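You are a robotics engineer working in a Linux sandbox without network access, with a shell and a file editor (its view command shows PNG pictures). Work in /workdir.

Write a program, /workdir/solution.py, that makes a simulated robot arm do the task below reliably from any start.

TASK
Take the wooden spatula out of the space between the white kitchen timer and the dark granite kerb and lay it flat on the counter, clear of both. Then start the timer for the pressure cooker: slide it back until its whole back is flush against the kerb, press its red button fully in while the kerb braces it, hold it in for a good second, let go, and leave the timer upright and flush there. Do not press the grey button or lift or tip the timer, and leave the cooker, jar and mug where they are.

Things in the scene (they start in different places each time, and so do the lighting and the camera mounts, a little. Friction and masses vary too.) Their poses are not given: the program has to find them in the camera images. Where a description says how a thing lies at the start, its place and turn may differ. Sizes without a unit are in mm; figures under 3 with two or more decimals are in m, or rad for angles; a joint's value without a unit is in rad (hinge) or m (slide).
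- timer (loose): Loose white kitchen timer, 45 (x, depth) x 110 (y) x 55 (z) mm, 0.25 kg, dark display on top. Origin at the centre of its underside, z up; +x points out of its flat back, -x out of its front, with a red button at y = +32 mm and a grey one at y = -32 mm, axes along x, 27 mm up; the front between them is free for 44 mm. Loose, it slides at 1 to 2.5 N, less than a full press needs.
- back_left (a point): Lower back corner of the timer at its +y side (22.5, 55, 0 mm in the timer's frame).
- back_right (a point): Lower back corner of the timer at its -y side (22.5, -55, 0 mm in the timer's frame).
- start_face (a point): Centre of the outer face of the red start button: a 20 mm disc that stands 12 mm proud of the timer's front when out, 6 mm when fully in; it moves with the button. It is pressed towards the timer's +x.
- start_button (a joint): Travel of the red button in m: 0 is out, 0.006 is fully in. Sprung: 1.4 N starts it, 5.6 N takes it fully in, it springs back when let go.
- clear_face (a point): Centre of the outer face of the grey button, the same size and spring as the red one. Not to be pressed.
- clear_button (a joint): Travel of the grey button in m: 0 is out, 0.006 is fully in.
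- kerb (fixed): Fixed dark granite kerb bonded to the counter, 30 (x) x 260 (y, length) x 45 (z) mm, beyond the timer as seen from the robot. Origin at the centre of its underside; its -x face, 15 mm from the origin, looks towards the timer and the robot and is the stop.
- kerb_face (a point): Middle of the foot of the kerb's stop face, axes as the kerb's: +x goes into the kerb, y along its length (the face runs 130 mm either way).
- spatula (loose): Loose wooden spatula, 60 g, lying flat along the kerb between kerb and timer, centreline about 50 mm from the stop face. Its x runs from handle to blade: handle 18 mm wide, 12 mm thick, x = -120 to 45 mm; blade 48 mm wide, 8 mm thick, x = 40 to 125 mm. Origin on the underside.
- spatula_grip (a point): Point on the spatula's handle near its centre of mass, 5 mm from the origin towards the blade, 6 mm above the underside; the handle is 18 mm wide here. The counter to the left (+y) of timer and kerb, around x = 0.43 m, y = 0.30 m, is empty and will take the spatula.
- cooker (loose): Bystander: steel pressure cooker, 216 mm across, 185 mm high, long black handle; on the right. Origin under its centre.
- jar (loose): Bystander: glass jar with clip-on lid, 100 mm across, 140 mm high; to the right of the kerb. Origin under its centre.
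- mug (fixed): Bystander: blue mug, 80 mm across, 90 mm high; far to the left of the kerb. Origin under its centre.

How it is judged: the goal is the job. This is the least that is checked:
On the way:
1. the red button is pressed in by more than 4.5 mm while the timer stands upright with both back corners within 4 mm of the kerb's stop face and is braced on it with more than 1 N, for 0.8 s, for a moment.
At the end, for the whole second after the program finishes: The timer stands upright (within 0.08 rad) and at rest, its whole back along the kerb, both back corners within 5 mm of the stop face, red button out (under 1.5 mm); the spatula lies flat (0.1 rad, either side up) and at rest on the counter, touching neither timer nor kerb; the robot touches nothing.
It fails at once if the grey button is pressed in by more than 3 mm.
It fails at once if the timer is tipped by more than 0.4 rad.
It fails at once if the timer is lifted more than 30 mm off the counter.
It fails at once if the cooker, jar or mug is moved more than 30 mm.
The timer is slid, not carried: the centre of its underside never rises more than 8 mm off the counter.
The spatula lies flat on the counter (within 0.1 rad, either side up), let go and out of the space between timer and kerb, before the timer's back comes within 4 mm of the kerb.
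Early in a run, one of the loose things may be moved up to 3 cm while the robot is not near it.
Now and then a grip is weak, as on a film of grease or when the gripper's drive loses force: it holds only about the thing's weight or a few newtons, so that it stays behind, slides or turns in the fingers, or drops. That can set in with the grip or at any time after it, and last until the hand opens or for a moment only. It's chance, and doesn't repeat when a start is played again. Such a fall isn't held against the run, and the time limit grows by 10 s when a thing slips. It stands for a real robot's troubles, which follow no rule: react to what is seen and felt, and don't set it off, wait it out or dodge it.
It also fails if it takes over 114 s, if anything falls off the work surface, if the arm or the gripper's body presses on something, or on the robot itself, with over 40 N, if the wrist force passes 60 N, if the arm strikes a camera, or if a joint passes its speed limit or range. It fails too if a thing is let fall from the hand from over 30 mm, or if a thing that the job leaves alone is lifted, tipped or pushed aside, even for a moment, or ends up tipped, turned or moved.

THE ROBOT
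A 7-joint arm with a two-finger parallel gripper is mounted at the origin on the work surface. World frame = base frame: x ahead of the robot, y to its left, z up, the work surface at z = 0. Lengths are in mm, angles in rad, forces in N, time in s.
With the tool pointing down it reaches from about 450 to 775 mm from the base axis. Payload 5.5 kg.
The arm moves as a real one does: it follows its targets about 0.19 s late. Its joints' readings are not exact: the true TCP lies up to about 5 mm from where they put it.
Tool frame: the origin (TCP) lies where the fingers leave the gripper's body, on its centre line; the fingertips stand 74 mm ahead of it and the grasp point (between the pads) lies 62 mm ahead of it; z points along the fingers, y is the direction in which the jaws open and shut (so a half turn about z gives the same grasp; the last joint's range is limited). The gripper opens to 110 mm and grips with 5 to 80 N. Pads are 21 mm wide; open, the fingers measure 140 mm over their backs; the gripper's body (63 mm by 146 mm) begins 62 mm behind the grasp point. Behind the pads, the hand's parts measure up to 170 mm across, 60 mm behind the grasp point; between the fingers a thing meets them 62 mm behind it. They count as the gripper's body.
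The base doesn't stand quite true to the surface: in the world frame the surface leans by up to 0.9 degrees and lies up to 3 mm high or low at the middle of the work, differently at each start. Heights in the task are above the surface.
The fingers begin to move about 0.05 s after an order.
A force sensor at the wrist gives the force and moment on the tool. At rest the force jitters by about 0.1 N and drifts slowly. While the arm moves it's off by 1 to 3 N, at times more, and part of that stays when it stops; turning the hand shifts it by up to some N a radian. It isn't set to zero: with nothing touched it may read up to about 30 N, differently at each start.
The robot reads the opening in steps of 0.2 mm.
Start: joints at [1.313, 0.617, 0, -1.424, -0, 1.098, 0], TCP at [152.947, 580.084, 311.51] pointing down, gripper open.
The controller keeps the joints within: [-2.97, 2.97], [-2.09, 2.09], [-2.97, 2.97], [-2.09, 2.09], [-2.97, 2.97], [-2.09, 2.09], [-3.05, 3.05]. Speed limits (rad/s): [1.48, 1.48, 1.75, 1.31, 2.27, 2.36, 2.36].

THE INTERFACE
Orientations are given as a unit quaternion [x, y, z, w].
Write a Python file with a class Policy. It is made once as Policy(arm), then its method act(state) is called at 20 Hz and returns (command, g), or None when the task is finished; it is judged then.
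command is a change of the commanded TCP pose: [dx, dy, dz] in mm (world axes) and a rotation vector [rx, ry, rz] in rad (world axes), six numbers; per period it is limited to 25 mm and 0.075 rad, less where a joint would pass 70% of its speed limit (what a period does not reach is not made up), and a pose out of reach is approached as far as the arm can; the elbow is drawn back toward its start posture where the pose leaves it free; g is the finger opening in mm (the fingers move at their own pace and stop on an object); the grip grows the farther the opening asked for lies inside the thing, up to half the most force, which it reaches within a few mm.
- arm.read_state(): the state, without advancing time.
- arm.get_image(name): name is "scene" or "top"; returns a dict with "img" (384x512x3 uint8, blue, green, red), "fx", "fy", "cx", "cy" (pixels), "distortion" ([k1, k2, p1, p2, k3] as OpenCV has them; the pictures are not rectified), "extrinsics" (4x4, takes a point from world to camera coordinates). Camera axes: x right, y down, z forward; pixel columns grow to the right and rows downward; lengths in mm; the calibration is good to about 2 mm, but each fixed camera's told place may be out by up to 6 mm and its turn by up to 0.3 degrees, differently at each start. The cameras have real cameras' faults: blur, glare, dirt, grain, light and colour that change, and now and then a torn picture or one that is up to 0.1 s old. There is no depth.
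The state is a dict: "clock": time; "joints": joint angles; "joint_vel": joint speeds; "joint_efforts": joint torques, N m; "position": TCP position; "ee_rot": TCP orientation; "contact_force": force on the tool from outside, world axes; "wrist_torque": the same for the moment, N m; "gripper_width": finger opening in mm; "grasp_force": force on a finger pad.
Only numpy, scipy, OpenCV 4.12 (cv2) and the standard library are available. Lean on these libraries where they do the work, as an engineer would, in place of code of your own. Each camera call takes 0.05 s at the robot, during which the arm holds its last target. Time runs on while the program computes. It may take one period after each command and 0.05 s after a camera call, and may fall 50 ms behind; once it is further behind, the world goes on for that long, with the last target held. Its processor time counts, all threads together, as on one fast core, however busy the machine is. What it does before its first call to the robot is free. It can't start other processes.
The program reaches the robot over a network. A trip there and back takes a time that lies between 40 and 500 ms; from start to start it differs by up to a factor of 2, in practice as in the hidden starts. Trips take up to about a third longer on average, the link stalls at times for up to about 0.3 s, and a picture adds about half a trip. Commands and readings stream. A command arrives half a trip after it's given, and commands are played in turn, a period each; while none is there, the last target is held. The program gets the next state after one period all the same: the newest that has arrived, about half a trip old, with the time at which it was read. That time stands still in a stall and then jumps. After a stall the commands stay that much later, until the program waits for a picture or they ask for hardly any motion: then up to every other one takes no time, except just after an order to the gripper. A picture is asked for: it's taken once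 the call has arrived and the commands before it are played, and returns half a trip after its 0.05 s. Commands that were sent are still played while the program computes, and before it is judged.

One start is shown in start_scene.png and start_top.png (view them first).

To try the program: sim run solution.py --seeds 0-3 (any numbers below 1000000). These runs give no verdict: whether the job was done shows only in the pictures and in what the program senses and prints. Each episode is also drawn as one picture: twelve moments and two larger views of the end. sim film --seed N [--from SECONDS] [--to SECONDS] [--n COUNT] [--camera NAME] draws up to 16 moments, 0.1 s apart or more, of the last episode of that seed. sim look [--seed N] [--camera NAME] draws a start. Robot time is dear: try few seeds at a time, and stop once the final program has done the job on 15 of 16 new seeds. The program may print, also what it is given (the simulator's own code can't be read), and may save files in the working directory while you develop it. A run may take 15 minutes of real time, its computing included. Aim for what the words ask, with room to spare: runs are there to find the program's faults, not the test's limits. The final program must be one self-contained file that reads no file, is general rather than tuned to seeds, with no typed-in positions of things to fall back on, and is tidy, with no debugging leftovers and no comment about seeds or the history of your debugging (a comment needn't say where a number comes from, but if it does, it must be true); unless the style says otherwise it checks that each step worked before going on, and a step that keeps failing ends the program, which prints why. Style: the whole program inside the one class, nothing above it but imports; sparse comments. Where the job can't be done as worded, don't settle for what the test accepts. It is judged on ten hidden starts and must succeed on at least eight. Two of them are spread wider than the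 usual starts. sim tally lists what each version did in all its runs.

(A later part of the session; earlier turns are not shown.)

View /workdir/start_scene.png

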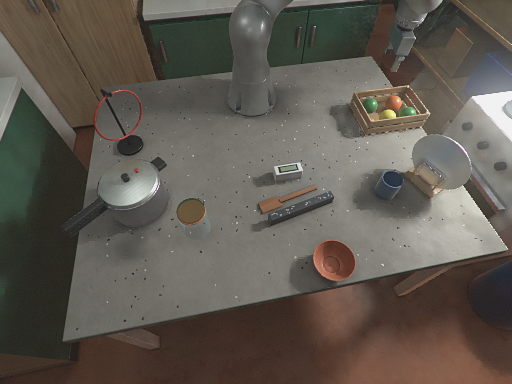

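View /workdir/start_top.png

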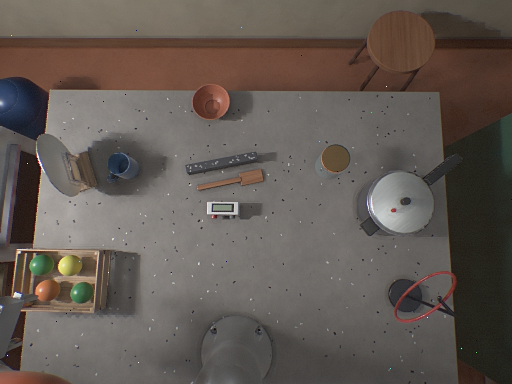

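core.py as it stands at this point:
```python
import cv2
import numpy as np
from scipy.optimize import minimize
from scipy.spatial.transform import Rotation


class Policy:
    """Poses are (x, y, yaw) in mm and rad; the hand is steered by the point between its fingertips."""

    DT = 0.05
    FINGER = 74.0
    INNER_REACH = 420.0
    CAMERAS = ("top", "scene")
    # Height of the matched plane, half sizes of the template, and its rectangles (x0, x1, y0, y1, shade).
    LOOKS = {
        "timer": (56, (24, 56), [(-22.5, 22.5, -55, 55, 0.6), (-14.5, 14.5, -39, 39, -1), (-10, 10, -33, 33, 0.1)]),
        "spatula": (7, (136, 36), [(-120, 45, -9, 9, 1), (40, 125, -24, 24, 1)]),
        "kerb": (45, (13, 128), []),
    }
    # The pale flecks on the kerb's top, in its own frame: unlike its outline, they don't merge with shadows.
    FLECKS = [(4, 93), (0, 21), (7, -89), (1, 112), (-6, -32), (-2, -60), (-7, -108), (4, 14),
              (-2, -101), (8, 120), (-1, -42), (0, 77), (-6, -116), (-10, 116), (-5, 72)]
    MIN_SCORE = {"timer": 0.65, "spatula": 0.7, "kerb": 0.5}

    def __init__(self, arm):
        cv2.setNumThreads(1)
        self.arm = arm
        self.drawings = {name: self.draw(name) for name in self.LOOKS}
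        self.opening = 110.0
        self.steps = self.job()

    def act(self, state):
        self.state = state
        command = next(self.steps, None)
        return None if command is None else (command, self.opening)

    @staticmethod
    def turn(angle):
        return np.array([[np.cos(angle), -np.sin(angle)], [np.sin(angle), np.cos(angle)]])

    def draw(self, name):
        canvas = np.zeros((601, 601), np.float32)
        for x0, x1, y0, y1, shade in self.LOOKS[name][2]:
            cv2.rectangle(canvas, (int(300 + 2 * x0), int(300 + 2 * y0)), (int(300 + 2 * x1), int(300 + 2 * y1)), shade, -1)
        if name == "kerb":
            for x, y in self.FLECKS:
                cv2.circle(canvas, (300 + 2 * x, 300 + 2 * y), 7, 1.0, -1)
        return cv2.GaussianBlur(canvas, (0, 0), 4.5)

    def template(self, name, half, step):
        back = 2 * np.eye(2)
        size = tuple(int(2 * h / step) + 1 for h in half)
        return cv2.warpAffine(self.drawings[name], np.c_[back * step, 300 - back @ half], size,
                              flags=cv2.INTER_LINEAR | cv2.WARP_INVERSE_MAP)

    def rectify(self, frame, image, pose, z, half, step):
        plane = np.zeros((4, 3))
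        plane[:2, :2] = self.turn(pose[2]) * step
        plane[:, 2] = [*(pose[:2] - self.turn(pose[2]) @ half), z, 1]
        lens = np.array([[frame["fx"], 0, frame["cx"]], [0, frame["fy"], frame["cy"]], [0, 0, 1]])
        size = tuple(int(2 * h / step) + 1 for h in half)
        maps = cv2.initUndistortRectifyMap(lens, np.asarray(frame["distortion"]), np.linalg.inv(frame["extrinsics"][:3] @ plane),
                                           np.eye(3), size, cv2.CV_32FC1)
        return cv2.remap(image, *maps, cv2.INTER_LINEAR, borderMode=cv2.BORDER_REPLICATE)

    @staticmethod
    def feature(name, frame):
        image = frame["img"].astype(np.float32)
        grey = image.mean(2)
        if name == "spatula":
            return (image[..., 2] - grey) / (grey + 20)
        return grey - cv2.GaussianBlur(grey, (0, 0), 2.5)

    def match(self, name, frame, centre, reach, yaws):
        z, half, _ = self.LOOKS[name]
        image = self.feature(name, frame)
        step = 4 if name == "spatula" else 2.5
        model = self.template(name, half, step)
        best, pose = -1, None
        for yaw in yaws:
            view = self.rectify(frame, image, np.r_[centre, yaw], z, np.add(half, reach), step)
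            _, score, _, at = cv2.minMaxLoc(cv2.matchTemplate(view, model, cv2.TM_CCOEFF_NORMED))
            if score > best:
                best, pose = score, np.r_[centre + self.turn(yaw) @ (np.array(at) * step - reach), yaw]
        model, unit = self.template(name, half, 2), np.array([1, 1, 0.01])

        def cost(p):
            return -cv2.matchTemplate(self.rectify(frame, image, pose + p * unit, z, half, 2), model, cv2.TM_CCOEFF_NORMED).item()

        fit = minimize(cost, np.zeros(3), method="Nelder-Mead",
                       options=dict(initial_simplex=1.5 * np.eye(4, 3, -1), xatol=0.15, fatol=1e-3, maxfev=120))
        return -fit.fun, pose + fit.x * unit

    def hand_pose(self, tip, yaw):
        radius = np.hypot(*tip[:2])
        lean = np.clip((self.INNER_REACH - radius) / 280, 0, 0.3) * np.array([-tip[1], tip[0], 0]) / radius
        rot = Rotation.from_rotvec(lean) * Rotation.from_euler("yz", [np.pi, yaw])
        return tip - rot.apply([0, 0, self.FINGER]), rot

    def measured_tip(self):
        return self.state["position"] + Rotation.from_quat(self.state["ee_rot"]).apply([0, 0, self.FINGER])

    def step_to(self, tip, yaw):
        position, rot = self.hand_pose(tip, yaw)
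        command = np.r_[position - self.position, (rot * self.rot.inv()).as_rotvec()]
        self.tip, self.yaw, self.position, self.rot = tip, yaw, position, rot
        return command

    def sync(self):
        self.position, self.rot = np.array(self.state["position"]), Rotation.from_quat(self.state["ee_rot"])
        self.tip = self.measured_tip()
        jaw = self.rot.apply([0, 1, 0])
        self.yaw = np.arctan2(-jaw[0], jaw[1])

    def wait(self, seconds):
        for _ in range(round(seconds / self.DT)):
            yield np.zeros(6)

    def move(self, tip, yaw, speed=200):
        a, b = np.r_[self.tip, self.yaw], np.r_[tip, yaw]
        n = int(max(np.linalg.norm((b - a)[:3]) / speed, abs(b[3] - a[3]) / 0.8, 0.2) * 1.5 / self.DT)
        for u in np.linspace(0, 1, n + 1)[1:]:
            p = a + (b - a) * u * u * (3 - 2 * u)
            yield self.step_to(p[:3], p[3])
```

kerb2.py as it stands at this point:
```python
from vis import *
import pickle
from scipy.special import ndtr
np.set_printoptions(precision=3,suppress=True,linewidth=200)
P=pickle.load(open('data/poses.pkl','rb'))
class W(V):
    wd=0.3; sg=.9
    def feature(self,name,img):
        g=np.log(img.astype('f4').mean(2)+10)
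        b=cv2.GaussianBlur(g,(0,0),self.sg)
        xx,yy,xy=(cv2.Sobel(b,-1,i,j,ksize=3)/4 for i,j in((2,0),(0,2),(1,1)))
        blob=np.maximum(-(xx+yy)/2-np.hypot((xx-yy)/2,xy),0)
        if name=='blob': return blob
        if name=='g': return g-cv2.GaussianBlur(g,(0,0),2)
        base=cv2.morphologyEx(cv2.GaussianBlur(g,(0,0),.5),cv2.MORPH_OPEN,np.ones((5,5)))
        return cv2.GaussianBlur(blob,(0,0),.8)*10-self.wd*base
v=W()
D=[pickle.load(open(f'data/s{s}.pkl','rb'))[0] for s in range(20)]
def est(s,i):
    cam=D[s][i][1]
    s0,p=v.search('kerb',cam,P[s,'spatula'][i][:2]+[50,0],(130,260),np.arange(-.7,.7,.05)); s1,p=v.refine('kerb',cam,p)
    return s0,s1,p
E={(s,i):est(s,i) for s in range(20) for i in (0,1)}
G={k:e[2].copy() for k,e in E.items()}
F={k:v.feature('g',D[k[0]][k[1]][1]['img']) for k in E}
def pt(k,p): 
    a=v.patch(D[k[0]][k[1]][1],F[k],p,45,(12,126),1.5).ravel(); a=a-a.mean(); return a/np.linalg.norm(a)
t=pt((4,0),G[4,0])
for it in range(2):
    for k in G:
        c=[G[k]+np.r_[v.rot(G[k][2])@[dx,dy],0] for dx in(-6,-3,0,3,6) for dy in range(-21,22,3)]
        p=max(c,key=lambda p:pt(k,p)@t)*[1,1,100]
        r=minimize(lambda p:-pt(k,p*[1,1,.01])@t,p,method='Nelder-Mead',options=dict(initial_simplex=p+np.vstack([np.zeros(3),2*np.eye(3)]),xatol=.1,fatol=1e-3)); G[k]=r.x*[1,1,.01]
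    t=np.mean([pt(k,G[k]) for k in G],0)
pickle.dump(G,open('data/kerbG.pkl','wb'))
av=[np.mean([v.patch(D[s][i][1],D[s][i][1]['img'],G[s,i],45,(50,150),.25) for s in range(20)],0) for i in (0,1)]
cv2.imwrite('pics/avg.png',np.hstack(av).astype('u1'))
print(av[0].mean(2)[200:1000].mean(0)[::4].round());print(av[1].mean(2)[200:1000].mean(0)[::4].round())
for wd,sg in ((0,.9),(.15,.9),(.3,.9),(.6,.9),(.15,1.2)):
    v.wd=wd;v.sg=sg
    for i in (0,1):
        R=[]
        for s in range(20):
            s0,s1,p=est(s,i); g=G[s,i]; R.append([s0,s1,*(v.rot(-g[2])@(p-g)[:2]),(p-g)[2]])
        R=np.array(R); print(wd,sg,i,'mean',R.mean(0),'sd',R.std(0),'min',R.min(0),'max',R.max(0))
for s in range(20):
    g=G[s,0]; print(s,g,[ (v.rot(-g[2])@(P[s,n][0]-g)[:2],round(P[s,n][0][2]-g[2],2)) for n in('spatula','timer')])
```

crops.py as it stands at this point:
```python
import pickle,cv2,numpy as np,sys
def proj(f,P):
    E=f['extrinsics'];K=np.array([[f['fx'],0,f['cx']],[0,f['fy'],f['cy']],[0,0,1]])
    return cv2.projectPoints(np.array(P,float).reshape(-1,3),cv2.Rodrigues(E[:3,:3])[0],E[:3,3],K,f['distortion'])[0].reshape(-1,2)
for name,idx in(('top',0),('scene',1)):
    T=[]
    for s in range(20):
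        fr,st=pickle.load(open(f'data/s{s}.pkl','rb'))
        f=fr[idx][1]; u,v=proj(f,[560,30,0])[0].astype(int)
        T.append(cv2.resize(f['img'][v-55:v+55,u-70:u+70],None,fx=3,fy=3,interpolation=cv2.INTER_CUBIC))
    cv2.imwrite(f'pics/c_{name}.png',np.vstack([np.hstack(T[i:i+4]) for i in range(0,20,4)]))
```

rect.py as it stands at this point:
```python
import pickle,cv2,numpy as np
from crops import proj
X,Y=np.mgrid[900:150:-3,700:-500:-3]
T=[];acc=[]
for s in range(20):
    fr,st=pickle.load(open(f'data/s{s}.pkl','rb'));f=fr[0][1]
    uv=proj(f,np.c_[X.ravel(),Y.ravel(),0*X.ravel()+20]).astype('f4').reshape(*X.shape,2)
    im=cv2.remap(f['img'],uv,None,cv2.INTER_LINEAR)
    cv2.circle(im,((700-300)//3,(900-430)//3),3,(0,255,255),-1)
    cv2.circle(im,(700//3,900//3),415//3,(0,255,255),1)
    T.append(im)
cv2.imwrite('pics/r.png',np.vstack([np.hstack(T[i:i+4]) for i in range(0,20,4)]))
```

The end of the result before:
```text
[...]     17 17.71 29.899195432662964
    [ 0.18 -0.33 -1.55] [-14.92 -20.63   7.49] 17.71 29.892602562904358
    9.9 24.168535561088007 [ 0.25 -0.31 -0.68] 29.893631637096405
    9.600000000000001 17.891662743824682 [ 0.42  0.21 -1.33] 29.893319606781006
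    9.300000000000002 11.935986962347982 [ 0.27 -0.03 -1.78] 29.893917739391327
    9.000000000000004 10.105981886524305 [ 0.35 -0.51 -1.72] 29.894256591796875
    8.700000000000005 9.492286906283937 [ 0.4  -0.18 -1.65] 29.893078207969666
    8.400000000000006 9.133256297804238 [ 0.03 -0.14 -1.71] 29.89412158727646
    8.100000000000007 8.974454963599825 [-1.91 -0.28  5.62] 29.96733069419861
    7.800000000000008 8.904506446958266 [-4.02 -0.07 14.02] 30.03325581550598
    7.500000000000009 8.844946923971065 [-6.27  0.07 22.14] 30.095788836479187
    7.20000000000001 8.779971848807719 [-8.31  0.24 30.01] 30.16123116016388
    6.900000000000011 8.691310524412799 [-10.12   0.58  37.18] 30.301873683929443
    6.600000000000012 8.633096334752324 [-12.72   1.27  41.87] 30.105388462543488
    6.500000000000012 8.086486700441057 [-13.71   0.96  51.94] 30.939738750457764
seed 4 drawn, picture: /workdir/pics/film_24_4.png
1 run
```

```bash
cd /workdir; cat > solution.py <<'E'
import cv2
import numpy as np
from scipy.optimize import differential_evolution, minimize
from scipy.spatial.transform import Rotation


class Policy:
    """Clears the spatula away, slides the timer against the kerb and presses its red button.

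    Poses are (x, y, yaw) in mm and rad, as the cameras see them. The hand is steered by the
    point between its fingertips. The steps are generators that yield one command per period.
    """

    DT = 0.05
    FINGER_LENGTH = 74.0
    FINGER_THICKNESS = 15.0
    INNER_REACH = 424.0
    PARK = (290.0, 430.0, 200.0)
    FREE_SPOT = (430.0, 300.0)
    SEARCH_CENTRE, SEARCH_REACH = (530.0, 100.0), 330
    UP = np.array([0.0, 0.0, 1.0])

    # The arm is stiff and its readings are late, so near contact the command may lead them by this much only.
    LEAD_DOWN, LEAD_SIDEWAYS = 0.65, 1.3

    GRIP_X = 8.0
    KERB_FACE = -15.0
    TIMER_HALF_DEPTH = 22.5
    RED_Y, BUTTON_OUT, BUTTON_IN = 32.0, 12.0, 6.0
    PUSH_HEIGHT = 9.0

    # Height of the matched plane, half sizes of the template, yaws to try, least score.
    LOOKS = {
        "timer": (56, (24, 56), np.arange(-1.2, 1.21, 0.08), 0.7),
        "spatula": (7, (136, 36), np.arange(-np.pi, np.pi, 0.1), 0.78),
        "kerb": (45, (13, 128), np.arange(-0.75, 0.76, 0.03), 0.5),
        "mug": (55, (70, 70), [0.0], 0.55),
    }
    # The pale flecks on the kerb's top, in its own frame: unlike its outline, they don't merge with shadows.
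    FLECKS = [(4, 93), (0, 21), (7, -89), (1, 112), (-6, -32), (-2, -60), (-7, -108), (4, 14),
              (-2, -101), (8, 120), (-1, -42), (0, 77), (-6, -116), (-10, 116), (-5, 72)]
    # Outlines (x0, x1, y0, y1); the timer's includes its buttons.
    TIMER_BOX, KERB_BOX = (-34.5, 22.5, -55, 55), (-15, 15, -130, 130)
    HANDLE_BOX, BLADE_BOX = (-120, 45, -9, 9), (40, 125, -24, 24)
    SPATULA_RIM = np.array([(x, y) for x in np.linspace(-120, 20, 6) for y in (-9, 9)]
                           + [(x, y) for x in np.linspace(40, 125, 4) for y in (-24, 24)])

    def __init__(self, arm):
        cv2.setNumThreads(1)
        self.arm = arm
        self.drawings = self.draw_things()
        self.poses = {}
        self.camera_bias = {"top": np.zeros(3), "scene": np.zeros(3)}
        self.hand_offset = np.zeros(2)
        self.touched = None
        self.opening = 110.0
        self.steps = self.job()

    def act(self, state):
        self.state = state
        try:
            command = next(self.steps, None)
        except RuntimeError as error:
            self.report(f"giving up: {error}")
            return None
        return None if command is None else (command, self.opening)

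    def report(self, text):
        print(f"{self.state['clock']:5.1f} s: {text}")

    # The job

    def job(self):
        self.sync()
        self.opening = 0.0
        self.first_look()
        yield from self.clear_spatula()
        stop = yield from self.seat_timer()
        yield from self.start_timer(stop)
        yield from self.survey("timer", "spatula")
        if not self.timer_flush():
            yield from self.seat_timer()
            yield from self.survey("timer", "spatula")
        if not (self.timer_flush() and self.spatula_clear()):
            raise RuntimeError("the last look doesn't show the timer flush and the spatula clear")
        self.report("done")

    def clear_spatula(self):
        yaw = self.poses["kerb"][2] + np.pi / 2
        yield from self.move(self.at(self.poses["spatula"], -120, 0, 125), yaw)
        yield from self.glance("spatula", "timer")
        yield from self.travel(self.at(self.poses["spatula"], self.GRIP_X, 0, 110), yaw)
        yield from self.glance("spatula")
        yield from self.feel_kerb()
        for _ in range(4):
            laid = None
            grip = yield from self.pick_spatula()
            if grip is not None:
                laid = yield from self.lay_spatula(grip)
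            yield from self.survey("spatula", "timer")
            if self.spatula_clear():
                if laid is not None:
                    self.align_on_spatula(*laid)
                self.report("spatula is clear")
                return
        raise RuntimeError("the spatula is still in the way")

    def feel_kerb(self):
        """Touch the stop face above the spatula, to learn the hand's offset across the kerb."""
        kerb = self.poses["kerb"]
        y = np.clip(self.local(kerb, self.poses["spatula"])[1], -100, 100)
        face, into = self.KERB_FACE - self.FINGER_THICKNESS, self.heading(kerb[2])
        yield from self.travel(self.at(kerb, face - 16, y, 27), kerb[2] + np.pi / 2)
        contact = yield from self.creep(into, 34, self.LEAD_SIDEWAYS, 4)
        if contact is None:
            raise RuntimeError("the kerb isn't where it was seen")
        error = (contact - self.at(kerb, face, y, 0)) @ into
        self.hand_offset += error * into[:2]
        self.report(f"kerb felt {error:+.1f} mm from where it was seen")
        yield from self.move(self.tip - 6 * into, self.yaw, settle=False)

    def pick_spatula(self):
        """Returns where along the handle it is held, or None if it isn't."""
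        spatula = self.poses["spatula"]
        grip, opening = self.choose_grip()
        above = self.at(spatula, grip, 0, 27)
        lowest_yaw = np.arctan2(above[1], above[0]) - 0.45
        yaw = lowest_yaw + (spatula[2] - lowest_yaw) % np.pi
        if np.linalg.norm(above - self.tip) > 35 or opening > 50:
            yield from self.travel(np.r_[above[:2], 85], yaw)
        else:
            yield from self.move(above, yaw)
        yield from self.set_jaws(opening)
        yield from self.move(np.r_[above[:2], self.safe_height(above)], yaw)
        contact = yield from self.creep(-self.UP, 24, self.LEAD_DOWN, 3)
        if contact is None:
            raise RuntimeError("the counter wasn't felt beside the spatula")
        self.touched = contact
        self.report(f"counter felt at {contact[2]:+.1f} mm")
        yield from self.move(contact + 2.5 * self.UP, yaw)
        yield from self.set_jaws(8)
        if self.holding():
            return grip
        self.report("the grip missed the spatula")
        yield from self.set_jaws(opening)
        return None

    def lay_spatula(self, grip):
        """Returns the hand's place and yaw at the release, or None if the spatula was lost."""
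        path, height = self.plan_carry(grip)
        start = np.r_[self.tip + height * self.UP, self.yaw]
        yield from self.move(start[:3], self.yaw, pace=0.4)
        shifts = np.insert(path - path[0], 2, 0, axis=1)
        yield from self.follow(start + shifts, pace=0.6, going=self.holding)
        yield from self.settle()
        if self.holding():
            yield from self.move(np.r_[self.tip[:2], self.touched[2] + 18.5], self.yaw)
            contact = yield from self.creep(-self.UP, self.tip[2] - self.safe_height(self.tip), 0.9, 7, self.holding)
            if contact is None:
                contact = yield from self.creep(-self.UP, 24, self.LEAD_DOWN, 7, self.holding)
            if contact is None and self.holding():
                raise RuntimeError("the counter wasn't felt under the spatula")
        held = self.holding()
        if not held:
            self.report("the spatula slipped out of the fingers")
            yield from self.move(self.tip + 10 * self.UP, self.yaw)
            return None
        yield from self.set_jaws(36)
        return self.tip[:2], self.yaw

    def align_on_spatula(self, place, yaw):
        """The jaws centred the handle, so where it now shows tells the hand's offset along the kerb."""
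        spatula, along = self.poses["spatula"], self.heading(self.poses["kerb"][2] + np.pi / 2)[:2]
        across = self.heading(spatula[2] + np.pi / 2)[:2]
        error = (place - self.hand_offset - spatula[:2]) @ across
        self.report(f"DBG align {error:.1f} {along @ across:.2f} {np.sin(spatula[2] - yaw):.3f}")
        if abs(error) < 14 and abs(np.sin(spatula[2] - yaw)) < 0.05:
            self.hand_offset += error * (along @ across) * along

    def seat_timer(self):
        """Push the timer between its buttons until the kerb stops it; returns where the hand stopped."""
        kerb, into = self.poses["kerb"], self.heading(self.poses["kerb"][2])
        flush_x = self.KERB_FACE - self.TIMER_HALF_DEPTH
        self.opening = 0.0
        for _ in range(5):
            x, y, skew = self.local(kerb, self.poses["timer"])
            self.report(f"DBG timer {flush_x - x:.1f} {y:.1f} {skew:.3f}")
            start = self.pusher(self.poses["timer"], self.BUTTON_OUT + 8)
            yield from self.travel(start[:3], start[3])
            stop = None
            if flush_x - x > 36:
                yield from self.follow(np.vstack([start, self.plan_push(flush_x - 22 - x)]), pace=0.25)
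            else:
                y -= self.TIMER_HALF_DEPTH * np.sin(skew)
                seated = self.pusher(self.world(kerb, flush_x, y), 0)
                yield from self.move(seated[:3] - (9 + 55 * abs(skew)) * into, seated[3], pace=0.2)
                stop = yield from self.creep(into, 17 + 55 * abs(skew), self.LEAD_SIDEWAYS, 8)
                self.report(f"DBG stop {None if stop is None else (stop - seated[:3]) @ into}")
                if stop is not None and abs((stop - seated[:3]) @ into) > 4:
                    stop = None
            yield from self.back_off()
            yield from self.glance("timer")
            if stop is not None and self.timer_flush():
                self.report("timer is against the kerb")
                return stop
        raise RuntimeError("the timer won't sit flush against the kerb")

    def start_timer(self, stop):
        into = self.heading(self.poses["kerb"][2])
        for _ in range(3):
            start = self.pusher(self.poses["timer"], 0, self.RED_Y)
            ready = start[:3] + ((stop - start[:3]) @ into - self.BUTTON_OUT - 3) * into
            yield from self.travel(ready, self.poses["kerb"][2] + np.pi / 2)
            rest = yield from self.resting_force()
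            contact = yield from self.creep(into, self.BUTTON_OUT + 1, self.LEAD_SIDEWAYS, 8, relief=-0.6)
            pressed = False
            if contact is not None:
                proud = (stop - contact) @ into
                least = yield from self.hold(into, rest, 11, 2.0)
                pressed = abs(proud - self.BUTTON_IN) < 1.5 and least > 6.5
                self.report(f"red button stopped {proud:.1f} mm proud, held with at least {least:.1f} N")
            yield from self.move(ready, self.yaw, pace=0.1, settle=False)
            if pressed:
                return
            yield from self.back_off()
            yield from self.glance("timer")
            stop = yield from self.seat_timer()
        raise RuntimeError("the red button won't go fully in")

    def back_off(self):
        yield from self.move(self.tip - 55 * self.heading(self.yaw - np.pi / 2), self.yaw, pace=0.6)

    # Checks

    def holding(self):
        return 13 < self.state["gripper_width"] < 24

    def timer_flush(self):
        corners = [self.world(self.poses["timer"], self.TIMER_HALF_DEPTH, y) for y in (-55, 55)]
        gaps = np.array([self.KERB_FACE - self.local(self.poses["kerb"], corner)[0] for corner in corners])
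        self.report(f"DBG gaps {gaps.round(1)}")
        return gaps.max() < 4 and np.ptp(gaps) < 3.5

    def spatula_clear(self):
        return self.clearance(self.rim(self.poses["spatula"]), lane=True).min() > 12

    def safe_height(self, point):
        """The lowest the fingertips may go there without feeling their way."""
        if self.touched is None:
            return 11.0
        return self.touched[2] + 2 + 0.016 * np.linalg.norm((point - self.touched)[:2])

    # Planning

    def clearance(self, points, lane=False):
        """Distance to timer and kerb; with lane, to the space between them as well."""
        kerb, timer = self.poses["kerb"], self.poses["timer"]
        boxes = [(timer, self.TIMER_BOX), (kerb, self.KERB_BOX)]
        if lane:
            boxes.append((kerb, (self.local(kerb, timer)[0], *self.KERB_BOX[1:])))
        distances = []
        for pose, (x0, x1, y0, y1) in boxes:
            inside = (points - pose[:2]) @ self.turn(pose[2])
            out = np.maximum((x0, y0) - inside, inside - (x1, y1))
            distances.append(np.linalg.norm(np.maximum(out, 0), axis=-1) + np.minimum(out.max(-1), 0))
        return np.min(distances, axis=0)

    def rim(self, poses, points=SPATULA_RIM):
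        spun = (points @ [1, 1j]) * np.exp(1j * poses[..., 2:])
        return np.stack([spun.real, spun.imag], -1) + poses[..., None, :2]

    def fingers(self, grip, opening):
        back = opening / 2 + self.FINGER_THICKNESS
        return np.array([(grip + x, y) for x in (-11, 0, 11) for y in (-back, back)])

    def choose_grip(self):
        options = []
        for grip in self.GRIP_X + np.arange(-48, 13, 6):
            for opening in range(22, 47, 2):
                room = min(opening / 2 - 9, self.clearance(self.rim(self.poses["spatula"], self.fingers(grip, opening))).min())
                options.append((min(room, 10) + 0.01 * room - 0.06 * abs(grip - self.GRIP_X), room, grip, opening))
        _, room, grip, opening = max(options)
        self.report(f"DBG grip {room:.1f} {grip} {opening}")
        if room < 2:
            raise RuntimeError("there is no room for the fingers beside the spatula")
        return grip, float(opening)

    def plan_carry(self, grip):
        """A curve for the grip point to the free spot: just off the counter if there's room, else over everything."""
        start = self.world(self.poses["spatula"], grip, 0)
        outline = np.vstack([self.SPATULA_RIM, self.fingers(grip, 18)]) - (grip, 0)
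        u = np.linspace(0, 1, 25)[:, None]
        mug = self.poses.get("mug")

        def curves(plans):
            goal = np.r_[self.FREE_SPOT, start[2] + np.pi - self.yaw] + plans[:, None, :3]
            bend = (start + goal) / 2 + plans[:, None, 3:]
            return (1 - u) ** 2 * start + 2 * u * (1 - u) * bend + u ** 2 * goal

        def room(points):
            if mug is None:
                return self.clearance(points).min(-1)
            return np.minimum(self.clearance(points), np.linalg.norm(points - mug[:2], axis=-1) - 72).min(-1)

        def cost(plans):
            points = self.rim(curves(plans.T), outline)
            squeeze = np.maximum(30 - room(points), 0) ** 2
            crowding = np.maximum(35 - self.clearance(points[:, -1], lane=True).min(-1), 0) ** 2
            straying = np.maximum(np.linalg.norm(points[:, -1] - self.FREE_SPOT, axis=-1).max(-1) - 150, 0) ** 2
            effort = ((plans.T * (1, 1, 200, 0.3, 0.3, 30)) ** 2).sum(-1)
            return squeeze.mean(-1) * 5 + squeeze[:, -1] + 3 * crowding + straying + 0.005 * effort

        bounds = [(-70, 70), (-40, 130), (-0.6, 0.05), (-150, 150), (-150, 150), (-0.9, 0.9)]
        plan = differential_evolution(cost, bounds, popsize=7, maxiter=25, polish=False, rng=0,
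                                      vectorized=True, updating="deferred").x
        path = curves(plan[None])[0]
        rooms = room(self.rim(path, outline))
        low = mug is not None and rooms.min() > max(min(12, rooms[0] - 3), 0)
        self.report(f"DBG carry {plan.round(2)} {rooms.min():.1f} {low}")
        return path, 16 if low else 105

    def plan_push(self, distance):
        """Hand waypoints along an arc that turns the timer square to the kerb and keeps it off the kerb's ends."""
        kerb = self.poses["kerb"]
        x, y, skew = self.local(kerb, self.poses["timer"])
        u = np.linspace(0, 1, 20)
        skews = skew * np.maximum(1 - u / 0.9, 0)
        ys = y + np.r_[0, np.cumsum(np.tan(skews[:-1]))] * distance * u[1]
        ys += u * np.clip(np.clip(ys[-1], -55, 55) - ys[-1], -0.3 * distance, 0.3 * distance)
        return [self.pusher(self.world(kerb, *pose), 0) for pose in zip(x + distance * u, ys, skews)]

    def pusher(self, timer, standoff, y=0.0):
        """Fingertip place and yaw that put the back of the shut fingers this far before the timer's front."""
        x = -self.TIMER_HALF_DEPTH - self.FINGER_THICKNESS - standoff
        return np.r_[self.at(timer, x, y, self.touched[2] + self.PUSH_HEIGHT), timer[2] + np.pi / 2]

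    # Frames

    @staticmethod
    def turn(angle):
        return np.array([[np.cos(angle), -np.sin(angle)], [np.sin(angle), np.cos(angle)]])

    @staticmethod
    def heading(angle):
        return np.array([np.cos(angle), np.sin(angle), 0.0])

    @staticmethod
    def difference(a, b):
        return np.r_[(a - b)[:2], (a[2] - b[2] + np.pi) % (2 * np.pi) - np.pi]

    def world(self, frame, x, y, yaw=0.0):
        return np.r_[frame[:2] + self.turn(frame[2]) @ (x, y), frame[2] + yaw]

    def local(self, frame, pose):
        change = self.difference(pose, frame)
        return np.r_[change[:2] @ self.turn(frame[2]), change[2]]

    def at(self, frame, x, y, z):
        """A point of a seen thing, in the arm's own coordinates."""
        return np.r_[self.world(frame, x, y)[:2] + self.hand_offset, z]

    # Motion

    def measured_tip(self):
        return self.state["position"] + Rotation.from_quat(self.state["ee_rot"]).apply([0, 0, self.FINGER_LENGTH])

    def sync(self):
        self.position, self.rotation = np.array(self.state["position"]), Rotation.from_quat(self.state["ee_rot"])
        self.tip = self.measured_tip()
        jaws = self.rotation.apply([0, 1, 0])
        self.yaw = np.arctan2(-jaws[0], jaws[1])

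    def step_to(self, tip, yaw):
        # Close to the base the hand leans, which keeps the wrist within reach.
        radius = np.hypot(*tip[:2])
        lean = np.clip((self.INNER_REACH - radius) / 280, 0, 0.35) * np.cross(self.UP, tip) / radius
        rotation = Rotation.from_rotvec(lean) * Rotation.from_euler("yz", [np.pi, yaw])
        position = tip - rotation.apply([0, 0, self.FINGER_LENGTH])
        command = np.r_[position - self.position, (rotation * self.rotation.inv()).as_rotvec()]
        self.tip, self.yaw, self.position, self.rotation = tip, yaw, position, rotation
        return command

    def follow(self, waypoints, pace=1.0, going=None):
        """Run smoothly through (x, y, z, yaw) waypoints, slowly enough that no command is cut short."""
        legs = np.diff(waypoints, axis=0)
        outward = np.diff(np.hypot(waypoints[:, 0], waypoints[:, 1]))
        times = np.max([np.linalg.norm(legs[:, :3], axis=1) / 280, np.hypot(outward / 140, legs[:, 2] / 170),
                        np.abs(legs[:, 3]) / 0.9], axis=0)
        times = np.r_[0, np.cumsum(times + 1e-6)]
        for u in np.linspace(0, 1, int(1.5 * times[-1] / pace / self.DT) + 6)[1:]:
            if going and not going():
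                return
            point = np.array([np.interp(u * u * (3 - 2 * u) * times[-1], times, axis) for axis in waypoints.T])
            yield self.step_to(point[:3], point[3])

    def settle(self):
        """Wait for the arm to arrive; returns whether it did."""
        for _ in range(40):
            if np.linalg.norm(self.measured_tip() - self.tip) < 0.25:
                return True
            yield np.zeros(6)
        return False

    def move(self, tip, yaw, pace=1.0, settle=True):
        for _ in range(3):
            yield from self.follow(np.array([np.r_[self.tip, self.yaw], np.r_[tip, yaw]]), pace)
            if not settle or (yield from self.settle()):
                return
            self.report(f"DBG resync {self.measured_tip() - self.tip}")
            self.sync()
            self.yaw += 2 * np.pi * np.round((yaw - self.yaw) / (2 * np.pi))
        raise RuntimeError("the arm doesn't reach its target")

    def travel(self, tip, yaw):
        """Go there directly if that is a level move short of the timer's buttons, else from above."""
        line = np.linspace(self.tip, tip, 12)[:, :2] - self.hand_offset
        level = abs(tip[2] - self.tip[2]) < 1 and np.linalg.norm(tip - self.tip) < 90
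        if not (level and self.clearance(line).min() > self.FINGER_THICKNESS - 1):
            if self.tip[2] < 80:
                yield from self.move(np.r_[self.tip[:2], 85], self.yaw, settle=False)
            if tip[2] < 80:
                yield from self.move(np.r_[tip[:2], 85], yaw)
        yield from self.move(tip, yaw)

    def set_jaws(self, opening):
        """Returns once the fingers are there or have stopped on something."""
        self.opening = opening
        for _ in range(25):
            yield np.zeros(6)
            width = self.state["gripper_width"]
            if abs(width - opening) < 1.5 or (width > opening and self.state["grasp_force"] > 25):
                return

    def resting_force(self):
        forces = []
        for _ in range(4):
            yield np.zeros(6)
            forces.append(self.state["contact_force"])
        return np.mean(forces, axis=0)

    def creep(self, direction, distance, lead, force, going=None, relief=0.3):
        """Feel the way along direction until it resists with force; returns that place, or None."""
        rest = yield from self.resting_force()
        start = self.tip
        for _ in range(int(20 * distance / lead) + 20):
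            reached = (self.measured_tip() - start) @ direction
            if (rest - self.state["contact_force"]) @ direction > force:
                yield self.step_to(start + (reached - relief) * direction, self.yaw)
                return start + reached * direction
            if reached > distance - 0.2 or (going and not going()):
                break
            goal = min((self.tip - start) @ direction + lead / 6, reached + lead, distance)
            yield self.step_to(start + goal * direction, self.yaw)
        return None

    def hold(self, direction, rest, force, seconds):
        """Keep pressing with about this force; returns the least that was felt."""
        least, until = np.inf, self.state["clock"] + seconds
        while self.state["clock"] < until:
            felt = (rest - self.state["contact_force"]) @ direction
            least = min(least, felt)
            yield self.step_to(self.tip + np.clip(0.002 * (force - felt), -0.01, 0.02) * direction, self.yaw)
        return least

    # Vision

    def first_look(self):
        """Find everything, and from that how the two cameras disagree."""
        names = ("spatula", "timer", "kerb")
        top, scene = self.sight("top", (*names, "mug")), self.sight("scene", (*names, "mug"))
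        gaps = [self.difference(scene[name], top[name]) for name in names if name in top and name in scene]
        if gaps:
            # The scene camera looks in at a slant, which makes it the poorer judge of x.
            gap, trust = np.median(gaps, axis=0), np.array([0.25, 0.5, 0.2])
            self.camera_bias = {"top": trust * gap, "scene": (trust - 1) * gap}
        self.merge(top=top, scene=scene)
        self.report(f"DBG first {list(top)} {list(scene)} { {k: v.round(2).tolist() for k, v in self.poses.items()} }")
        missing = [name for name in names if name not in self.poses]
        if missing:
            raise RuntimeError(f"can't find the {' or '.join(missing)}")

    def survey(self, *names):
        """Look with both cameras, the arm out of their way."""
        yield from self.travel(np.array(self.PARK), 2.0)
        for _ in range(3):
            if self.merge(top=self.sight("top", names), scene=self.sight("scene", names)) == set(names):
                return
            yield np.zeros(6)
        raise RuntimeError(f"lost sight of the {' or '.join(names)}")

    def glance(self, *names):
        """Look past the hand with the scene camera; step aside only if that fails."""
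        if self.merge(scene=self.sight("scene", names)) != set(names):
            self.report("DBG glance failed")
            yield from self.survey(*names)

    def merge(self, **sights):
        """Update the poses from what the cameras saw; the first camera wins if they disagree."""
        found = {}
        for camera, seen in sights.items():
            for name, pose in seen.items():
                found.setdefault(name, []).append(pose + self.camera_bias[camera])
        for name, poses in found.items():
            change = self.difference(poses[-1], poses[0])
            if name in self.poses: self.report(f"DBG {name} {list(sights)} moved {self.difference(poses[0], self.poses[name]).round(2)} {change.round(2)}")
            self.poses[name] = poses[0] + (0.4 * change if np.abs(change / (8, 8, 0.08)).max() < 1 else 0)
        return set(found)

    def sight(self, camera, names):
        """The poses on which two pictures agree."""
        seen, last = {}, {}
        for _ in range(4):
            frame = self.arm.get_image(camera)
            for name in names:
                pose = None if name in seen else self.match(name, frame)
                if pose is None:
                    continue
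                change = self.difference(pose, last.setdefault(name, pose + 100))
                if np.abs(change / (2.5, 2.5, 0.04)).max() < 1:
                    seen[name] = pose - change / 2
                last[name] = pose
            if len(seen) == len(names):
                break
        return seen

    def match(self, name, frame):
        """Search the counter for the thing's template, then refine; None if nothing fits well."""
        z, half, yaws, least = self.LOOKS[name]
        image = self.feature(name, frame["img"].astype(np.float32))
        step, reach = (2.5 if name in ("timer", "kerb") else 4), self.SEARCH_REACH + (100 if name == "mug" else 0)
        model, best, pose = self.template(name, step), -np.inf, None
        for yaw in yaws:
            window = np.r_[self.SEARCH_CENTRE, yaw]
            view = self.rectify(frame, image, window, z, np.add(half, reach), step)
            _, score, _, corner = cv2.minMaxLoc(cv2.matchTemplate(view, model, cv2.TM_CCOEFF_NORMED))
            if score > best:
                best, pose = score, self.world(window, *(np.array(corner) * step - reach))
        model, unit = self.template(name, 2), np.array([1, 1, 0.01])

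        def misfit(change):
            view = self.rectify(frame, image, pose + change * unit, z, half, 2)
            return -cv2.matchTemplate(view, model, cv2.TM_CCOEFF_NORMED).item()

        fit = minimize(misfit, np.zeros(3), method="Nelder-Mead",
                       options=dict(initial_simplex=1.5 * np.eye(4, 3, -1), xatol=0.15, fatol=1e-3, maxfev=120))
        self.score = -fit.fun
        found = pose + fit.x * unit
        return found * (1, 1, name != "mug") if -fit.fun > least else None

    @staticmethod
    def feature(name, image):
        grey = image.mean(2)
        if name in ("spatula", "mug"):
            return (image[..., 2 if name == "spatula" else 0] - grey) / (grey + 20)
        return grey - cv2.GaussianBlur(grey, (0, 0), 2.5)

    def rectify(self, frame, image, pose, z, half, step):
        """The picture as it falls on the plane at height z, in the frame of pose, step mm to a pixel."""
        plane = np.zeros((4, 3))
        plane[:2, :2] = self.turn(pose[2]) * step
        plane[:, 2] = [*(pose[:2] - self.turn(pose[2]) @ half), z, 1]
        lens = np.array([[frame["fx"], 0, frame["cx"]], [0, frame["fy"], frame["cy"]], [0, 0, 1]])
        to_plane = np.linalg.inv(np.asarray(frame["extrinsics"])[:3] @ plane)
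        size = tuple(int(2 * h / step) + 1 for h in half)
        maps = cv2.initUndistortRectifyMap(lens, np.asarray(frame["distortion"]), to_plane, np.eye(3), size, cv2.CV_32FC1)
        return cv2.remap(image, *maps, cv2.INTER_LINEAR, borderMode=cv2.BORDER_REPLICATE)

    def template(self, name, step):
        half = np.array(self.LOOKS[name][1])
        size = tuple(int(2 * h / step) + 1 for h in half)
        return cv2.warpAffine(self.drawings[name], np.c_[2 * step * np.eye(2), 300 - 2 * half], size,
                              flags=cv2.INTER_LINEAR | cv2.WARP_INVERSE_MAP)

    def draw_things(self):
        """Each thing from above, two pixels to the mm, its origin in the middle."""
        drawings = {name: np.zeros((601, 601), np.float32) for name in self.LOOKS}
        for name, box, shade in [("spatula", self.HANDLE_BOX, 1), ("spatula", self.BLADE_BOX, 1),
                                 ("timer", (-22.5, 22.5, -55, 55), 0.6), ("timer", (-14.5, 14.5, -39, 39), -1),
                                 ("timer", (-10, 10, -33, 33), 0.1)]:
            x0, x1, y0, y1 = (int(300 + 2 * edge) for edge in box)
            cv2.rectangle(drawings[name], (x0, y0), (x1, y1), shade, -1)
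        for x, y in self.FLECKS:
            cv2.circle(drawings["kerb"], (300 + 2 * x, 300 + 2 * y), 7, 1, -1)
        cv2.circle(drawings["mug"], (300, 300), 88, 1, -1)
        return {name: cv2.GaussianBlur(drawing, (0, 0), 4.5) for name, drawing in drawings.items()}
E
cat > tv2.py <<'E'
import pickle,time,numpy as np,cv2
from solution import Policy
from types import SimpleNamespace as NS
np.set_printoptions(precision=2,suppress=True,linewidth=200)
def proj(f,P):
    E=f['extrinsics'];K=np.array([[f['fx'],0,f['cx']],[0,f['fy'],f['cy']],[0,0,1]])
    return cv2.projectPoints(np.array(P,float).reshape(-1,3),cv2.Rodrigues(E[:3,:3])[0],E[:3,3],K,f['distortion'])[0].reshape(-1,2)
T=[]
for s in range(20):
    fr,st=pickle.load(open(f'data/s{s}.pkl','rb'))
    it={n:iter([f[1] for f in fr if f[0]==n]*3) for n in('top','scene')}
    v=Policy(NS(get_image=lambda n:next(it[n]))); v.state=st; v.report=lambda t:print('   ',t) if 'first' not in t else None
    t0=time.process_time(); v.first_look(); t1=time.process_time()
    tr=[];fa=[]
    for name in v.LOOKS:
        for i in (0,1):
            f=dict(fr[i][1]); p=v.match(name,f); tr.append(v.score)
            if p is None: fa.append(0); continue
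            z,h,_,_=v.LOOKS[name]
            q=proj(f,[[*v.world(p,a*(h[0]+8),b*(h[1]+8))[:2],z] for a,b in((1,1),(1,-1),(-1,-1),(-1,1))])
            m=np.zeros(f['img'].shape[:2],'u1'); cv2.fillConvexPoly(m,q.astype('i4'),1); f['img']=cv2.inpaint(f['img'],m,3,cv2.INPAINT_TELEA)
            v.match(name,f); fa.append(v.score)
    print(s,np.array(tr),np.array(fa),v.poses.get('mug'),round(t1-t0,2))
    g,o=v.choose_grip(); v.yaw=v.poses['spatula'][2]+np.pi; t0=time.process_time(); path,h=v.plan_carry(g); print('    t',round(time.process_time()-t0,2))
    im=v.rectify(fr[0][1],fr[0][1]['img'],np.array([520,150,0]),20,(260,380),2)
    for k in range(0,25,4):
        for p in v.rim(path[k],v.SPATULA_RIM-(g,0)): cv2.circle(im,tuple(((p-(260,-230))/2).astype(int)),1,(0,255,255) if k<24 else (0,0,255),-1)
    if 'mug' in v.poses: cv2.circle(im,tuple(((v.poses['mug'][:2]-(260,-230))/2).astype(int)),36,(255,0,0))
    T.append(im.transpose(1,0,2)[::-1,::-1])
cv2.imwrite('pics/r.png',np.vstack([np.hstack(T[i:i+4]) for i in range(0,20,4)]))
E
python3 tv2.py; python3 -c "import scipy;print(scipy.__version__)"
```

View /workdir/pics/r.png

```text
0 [0.85 0.91 0.98 0.99 0.73 0.74 0.88 0.78] [0.52 0.55 0.56 0.51 0.37 0.41 0.47 0.6 ] [698.29 353.39   0.  ] 0.86
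    DBG grip 13.0 8.0 44
    DBG carry [ -3.02   4.7   -0.01  -4.27 -12.87  -0.39] 25.8 True
    t 0.11
1 [0.85 0.93 0.81 0.94 0.74 0.65 0.88 0.85] [0.54 0.52 0.49 0.49 0.37 0.37 0.6  0.42] [682.56 349.52   0.  ] 0.82
    DBG grip 13.0 8.0 44
    DBG carry [ -4.05   7.51  -0.2   70.98 145.16   0.36] 22.2 True
    t 0.11
2 [0.87 0.9  0.99 0.98 0.77 0.68 0.85 0.88] [0.44 0.48 0.5  0.53 0.36 0.4  0.49 0.81] [634.08 353.9    0.  ] 0.78
    DBG grip 13.8 8.0 46
    DBG carry [ -2.85 -19.4   -0.04 108.15  81.51  -0.5 ] 26.7 True
    t 0.11
3 [0.87 0.92 0.99 0.93 0.76 0.68 0.83 0.77] [0.58 0.59 0.57 0.49 0.38 0.39 0.55 0.51] [694.89 372.89   0.  ] 0.77
    DBG grip 14.0 8.0 46
    DBG carry [ 7.64  2.36 -0.02 20.53 29.75 -0.02] 28.9 True
    t 0.11
4 [0.86 0.87 0.99 0.98 0.76 0.66 0.89 0.85] [0.51 0.49 0.63 0.5  0.35 0.38 0.49 0.67] [664.43 440.26   0.  ] 0.84
    DBG grip 12.0 8.0 42
    DBG carry [ 7.05  0.53 -0.   23.4  29.   -0.6 ] 23.5 True
    t 0.1
5 [0.85 0.91 1.   0.97 0.76 0.67 0.89 0.89] [0.55 0.53 0.55 0.49 0.38 0.39 0.49 0.77] [647.94 404.43   0.  ] 0.81
    DBG grip 12.0 8.0 42
    DBG carry [ 14.93   0.73  -0.   106.78  87.21  -0.58] 24.2 True
    t 0.1
6 [0.87 0.88 0.99 0.97 0.79 0.65 0.9  0.89] [0.55 0.56 0.5  0.5  0.37 0.39 0.51 0.65] [679.48 365.59  -0.  ] 0.83
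    DBG grip 14.0 8.0 46
    DBG carry [-19.86   4.66  -0.07   3.01  85.87  -0.56] 28.5 True
    t 0.11
7 [0.86 0.91 0.97 0.95 0.75 0.7  0.86 0.87] [0.45 0.57 0.52 0.5  0.33 0.42 0.48 0.54] [699.08 394.66   0.  ] 0.83
    DBG grip 12.0 8.0 42
    DBG carry [  7.88  14.95  -0.02  72.11 124.96  -0.87] 22.1 True
    t 0.11
8 [0.87 0.91 1.   0.98 0.78 0.68 0.91 0.87] [0.51 0.49 0.51 0.49 0.35 0.41 0.58 0.55] [617.09 361.82   0.  ] 0.79
    DBG grip 12.0 8.0 42
    DBG carry [ -6.08 -20.05  -0.11  75.88  99.58  -0.13] 24.7 True
    t 0.1
9 [0.85 0.92 0.97 0.99 0.73 0.73 0.78 0.86] [0.49 0.53 0.5  0.53 0.35 0.41 0.45 0.62] [686.58 377.73   0.  ] 0.8
    DBG grip 14.0 8.0 46
    DBG carry [-1.87 -3.3  -0.02 23.57 15.29 -0.23] 29.3 True
    t 0.11
10 [0.86 0.9  1.   0.98 0.77 0.67 0.85 0.87] [0.52 0.51 0.5  0.5  0.37 0.43 0.48 0.76] [626.39 385.26   0.  ] 0.82
    DBG grip 13.6 8.0 46
    DBG carry [ -2.35  -2.41   0.   -11.15   3.76   0.05] 27.6 True
    t 0.11
11 [0.87 0.9  0.99 0.98 0.75 0.72 0.88 0.77] [0.51 0.49 0.53 0.52 0.35 0.43 0.53 0.65] [678.08 417.73  -0.  ] 0.84
    DBG grip 11.5 8.0 42
    DBG carry [ 9.5   1.71  0.   48.1  90.2  -0.5 ] 22.9 True
    t 0.1
12 [0.79 0.88 0.91 0.97 0.73 0.71 0.79 0.87] [0.49 0.5  0.5  0.5  0.37 0.4  0.49 0.64] [650.91 325.82   0.  ] 0.77
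    DBG grip 11.2 8.0 42
    DBG carry [-14.79  -0.27  -0.17  60.5  131.92  -0.17] 23.0 True
    t 0.1
13 [0.87 0.9  0.97 0.98 0.76 0.69 0.74 0.87] [0.46 0.51 0.56 0.52 0.38 0.43 0.48 0.78] [677.11 400.95   0.  ] 0.79
    DBG grip 11.5 8.0 42
    DBG carry [  4.8    1.7    0.03  51.9  143.35  -0.46] 20.0 True
    t 0.11
14 [0.87 0.92 0.99 0.93 0.75 0.64 0.77 0.83] [0.57 0.56 0.53 0.49 0.4  0.34 0.47 0.57] [638.96 376.5    0.  ] 0.77
    DBG grip 13.0 8.0 44
    DBG carry [ -8.76   3.32  -0.03 -22.84  -2.75  -0.41] 26.0 True
    t 0.11
15 [0.87 0.91 0.99 0.99 0.76 0.66 0.81 0.83] [0.52 0.44 0.53 0.53 0.38 0.4  0.61 0.7 ] [689.93 413.35   0.  ] 0.85
    DBG grip 13.0 8.0 44
    DBG carry [ 6.7   5.23  0.02 55.69 69.1  -0.79] 21.8 True
    t 0.11
16 [0.88 0.91 0.98 0.98 0.73 0.68 0.82 0.76] [0.51 0.51 0.54 0.6  0.36 0.45 0.49 0.74] [700.45 387.79   0.  ] 0.82
    DBG grip 14.0 8.0 46
    DBG carry [ 3.93  1.25  0.01 -0.79 20.73 -0.19] 26.4 True
    t 0.1
17 [0.84 0.88 0.99 0.98 0.78 0.69 0.9  0.83] [0.5  0.56 0.55 0.5  0.38 0.42 0.52 0.65] [647.05 401.82   0.  ] 0.78
    DBG grip 12.0 8.0 42
    DBG carry [-1.    3.39  0.01 18.81 18.76 -0.59] 23.3 True
    t 0.11
18 [0.86 0.9  0.99 0.99 0.75 0.68 0.84 0.81] [0.58 0.58 0.55 0.54 0.38 0.42 0.52 0.72] [626.91 415.26   0.  ] 0.84
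    DBG grip 12.2 8.0 44
    DBG carry [-14.44  51.65   0.04  86.1  113.17  -0.56] 15.9 True
    t 0.11
19 [0.84 0.91 0.99 0.97 0.81 0.67 0.84 0.89] [0.48 0.6  0.5  0.49 0.37 0.41 0.48 0.78] [667.37 423.07   0.  ] 0.78
    DBG grip 13.1 8.0 46
    DBG carry [-4.76 91.02  0.04 47.53 88.88 -0.13] 16.5 True
    t 0.1
1.16.1
```

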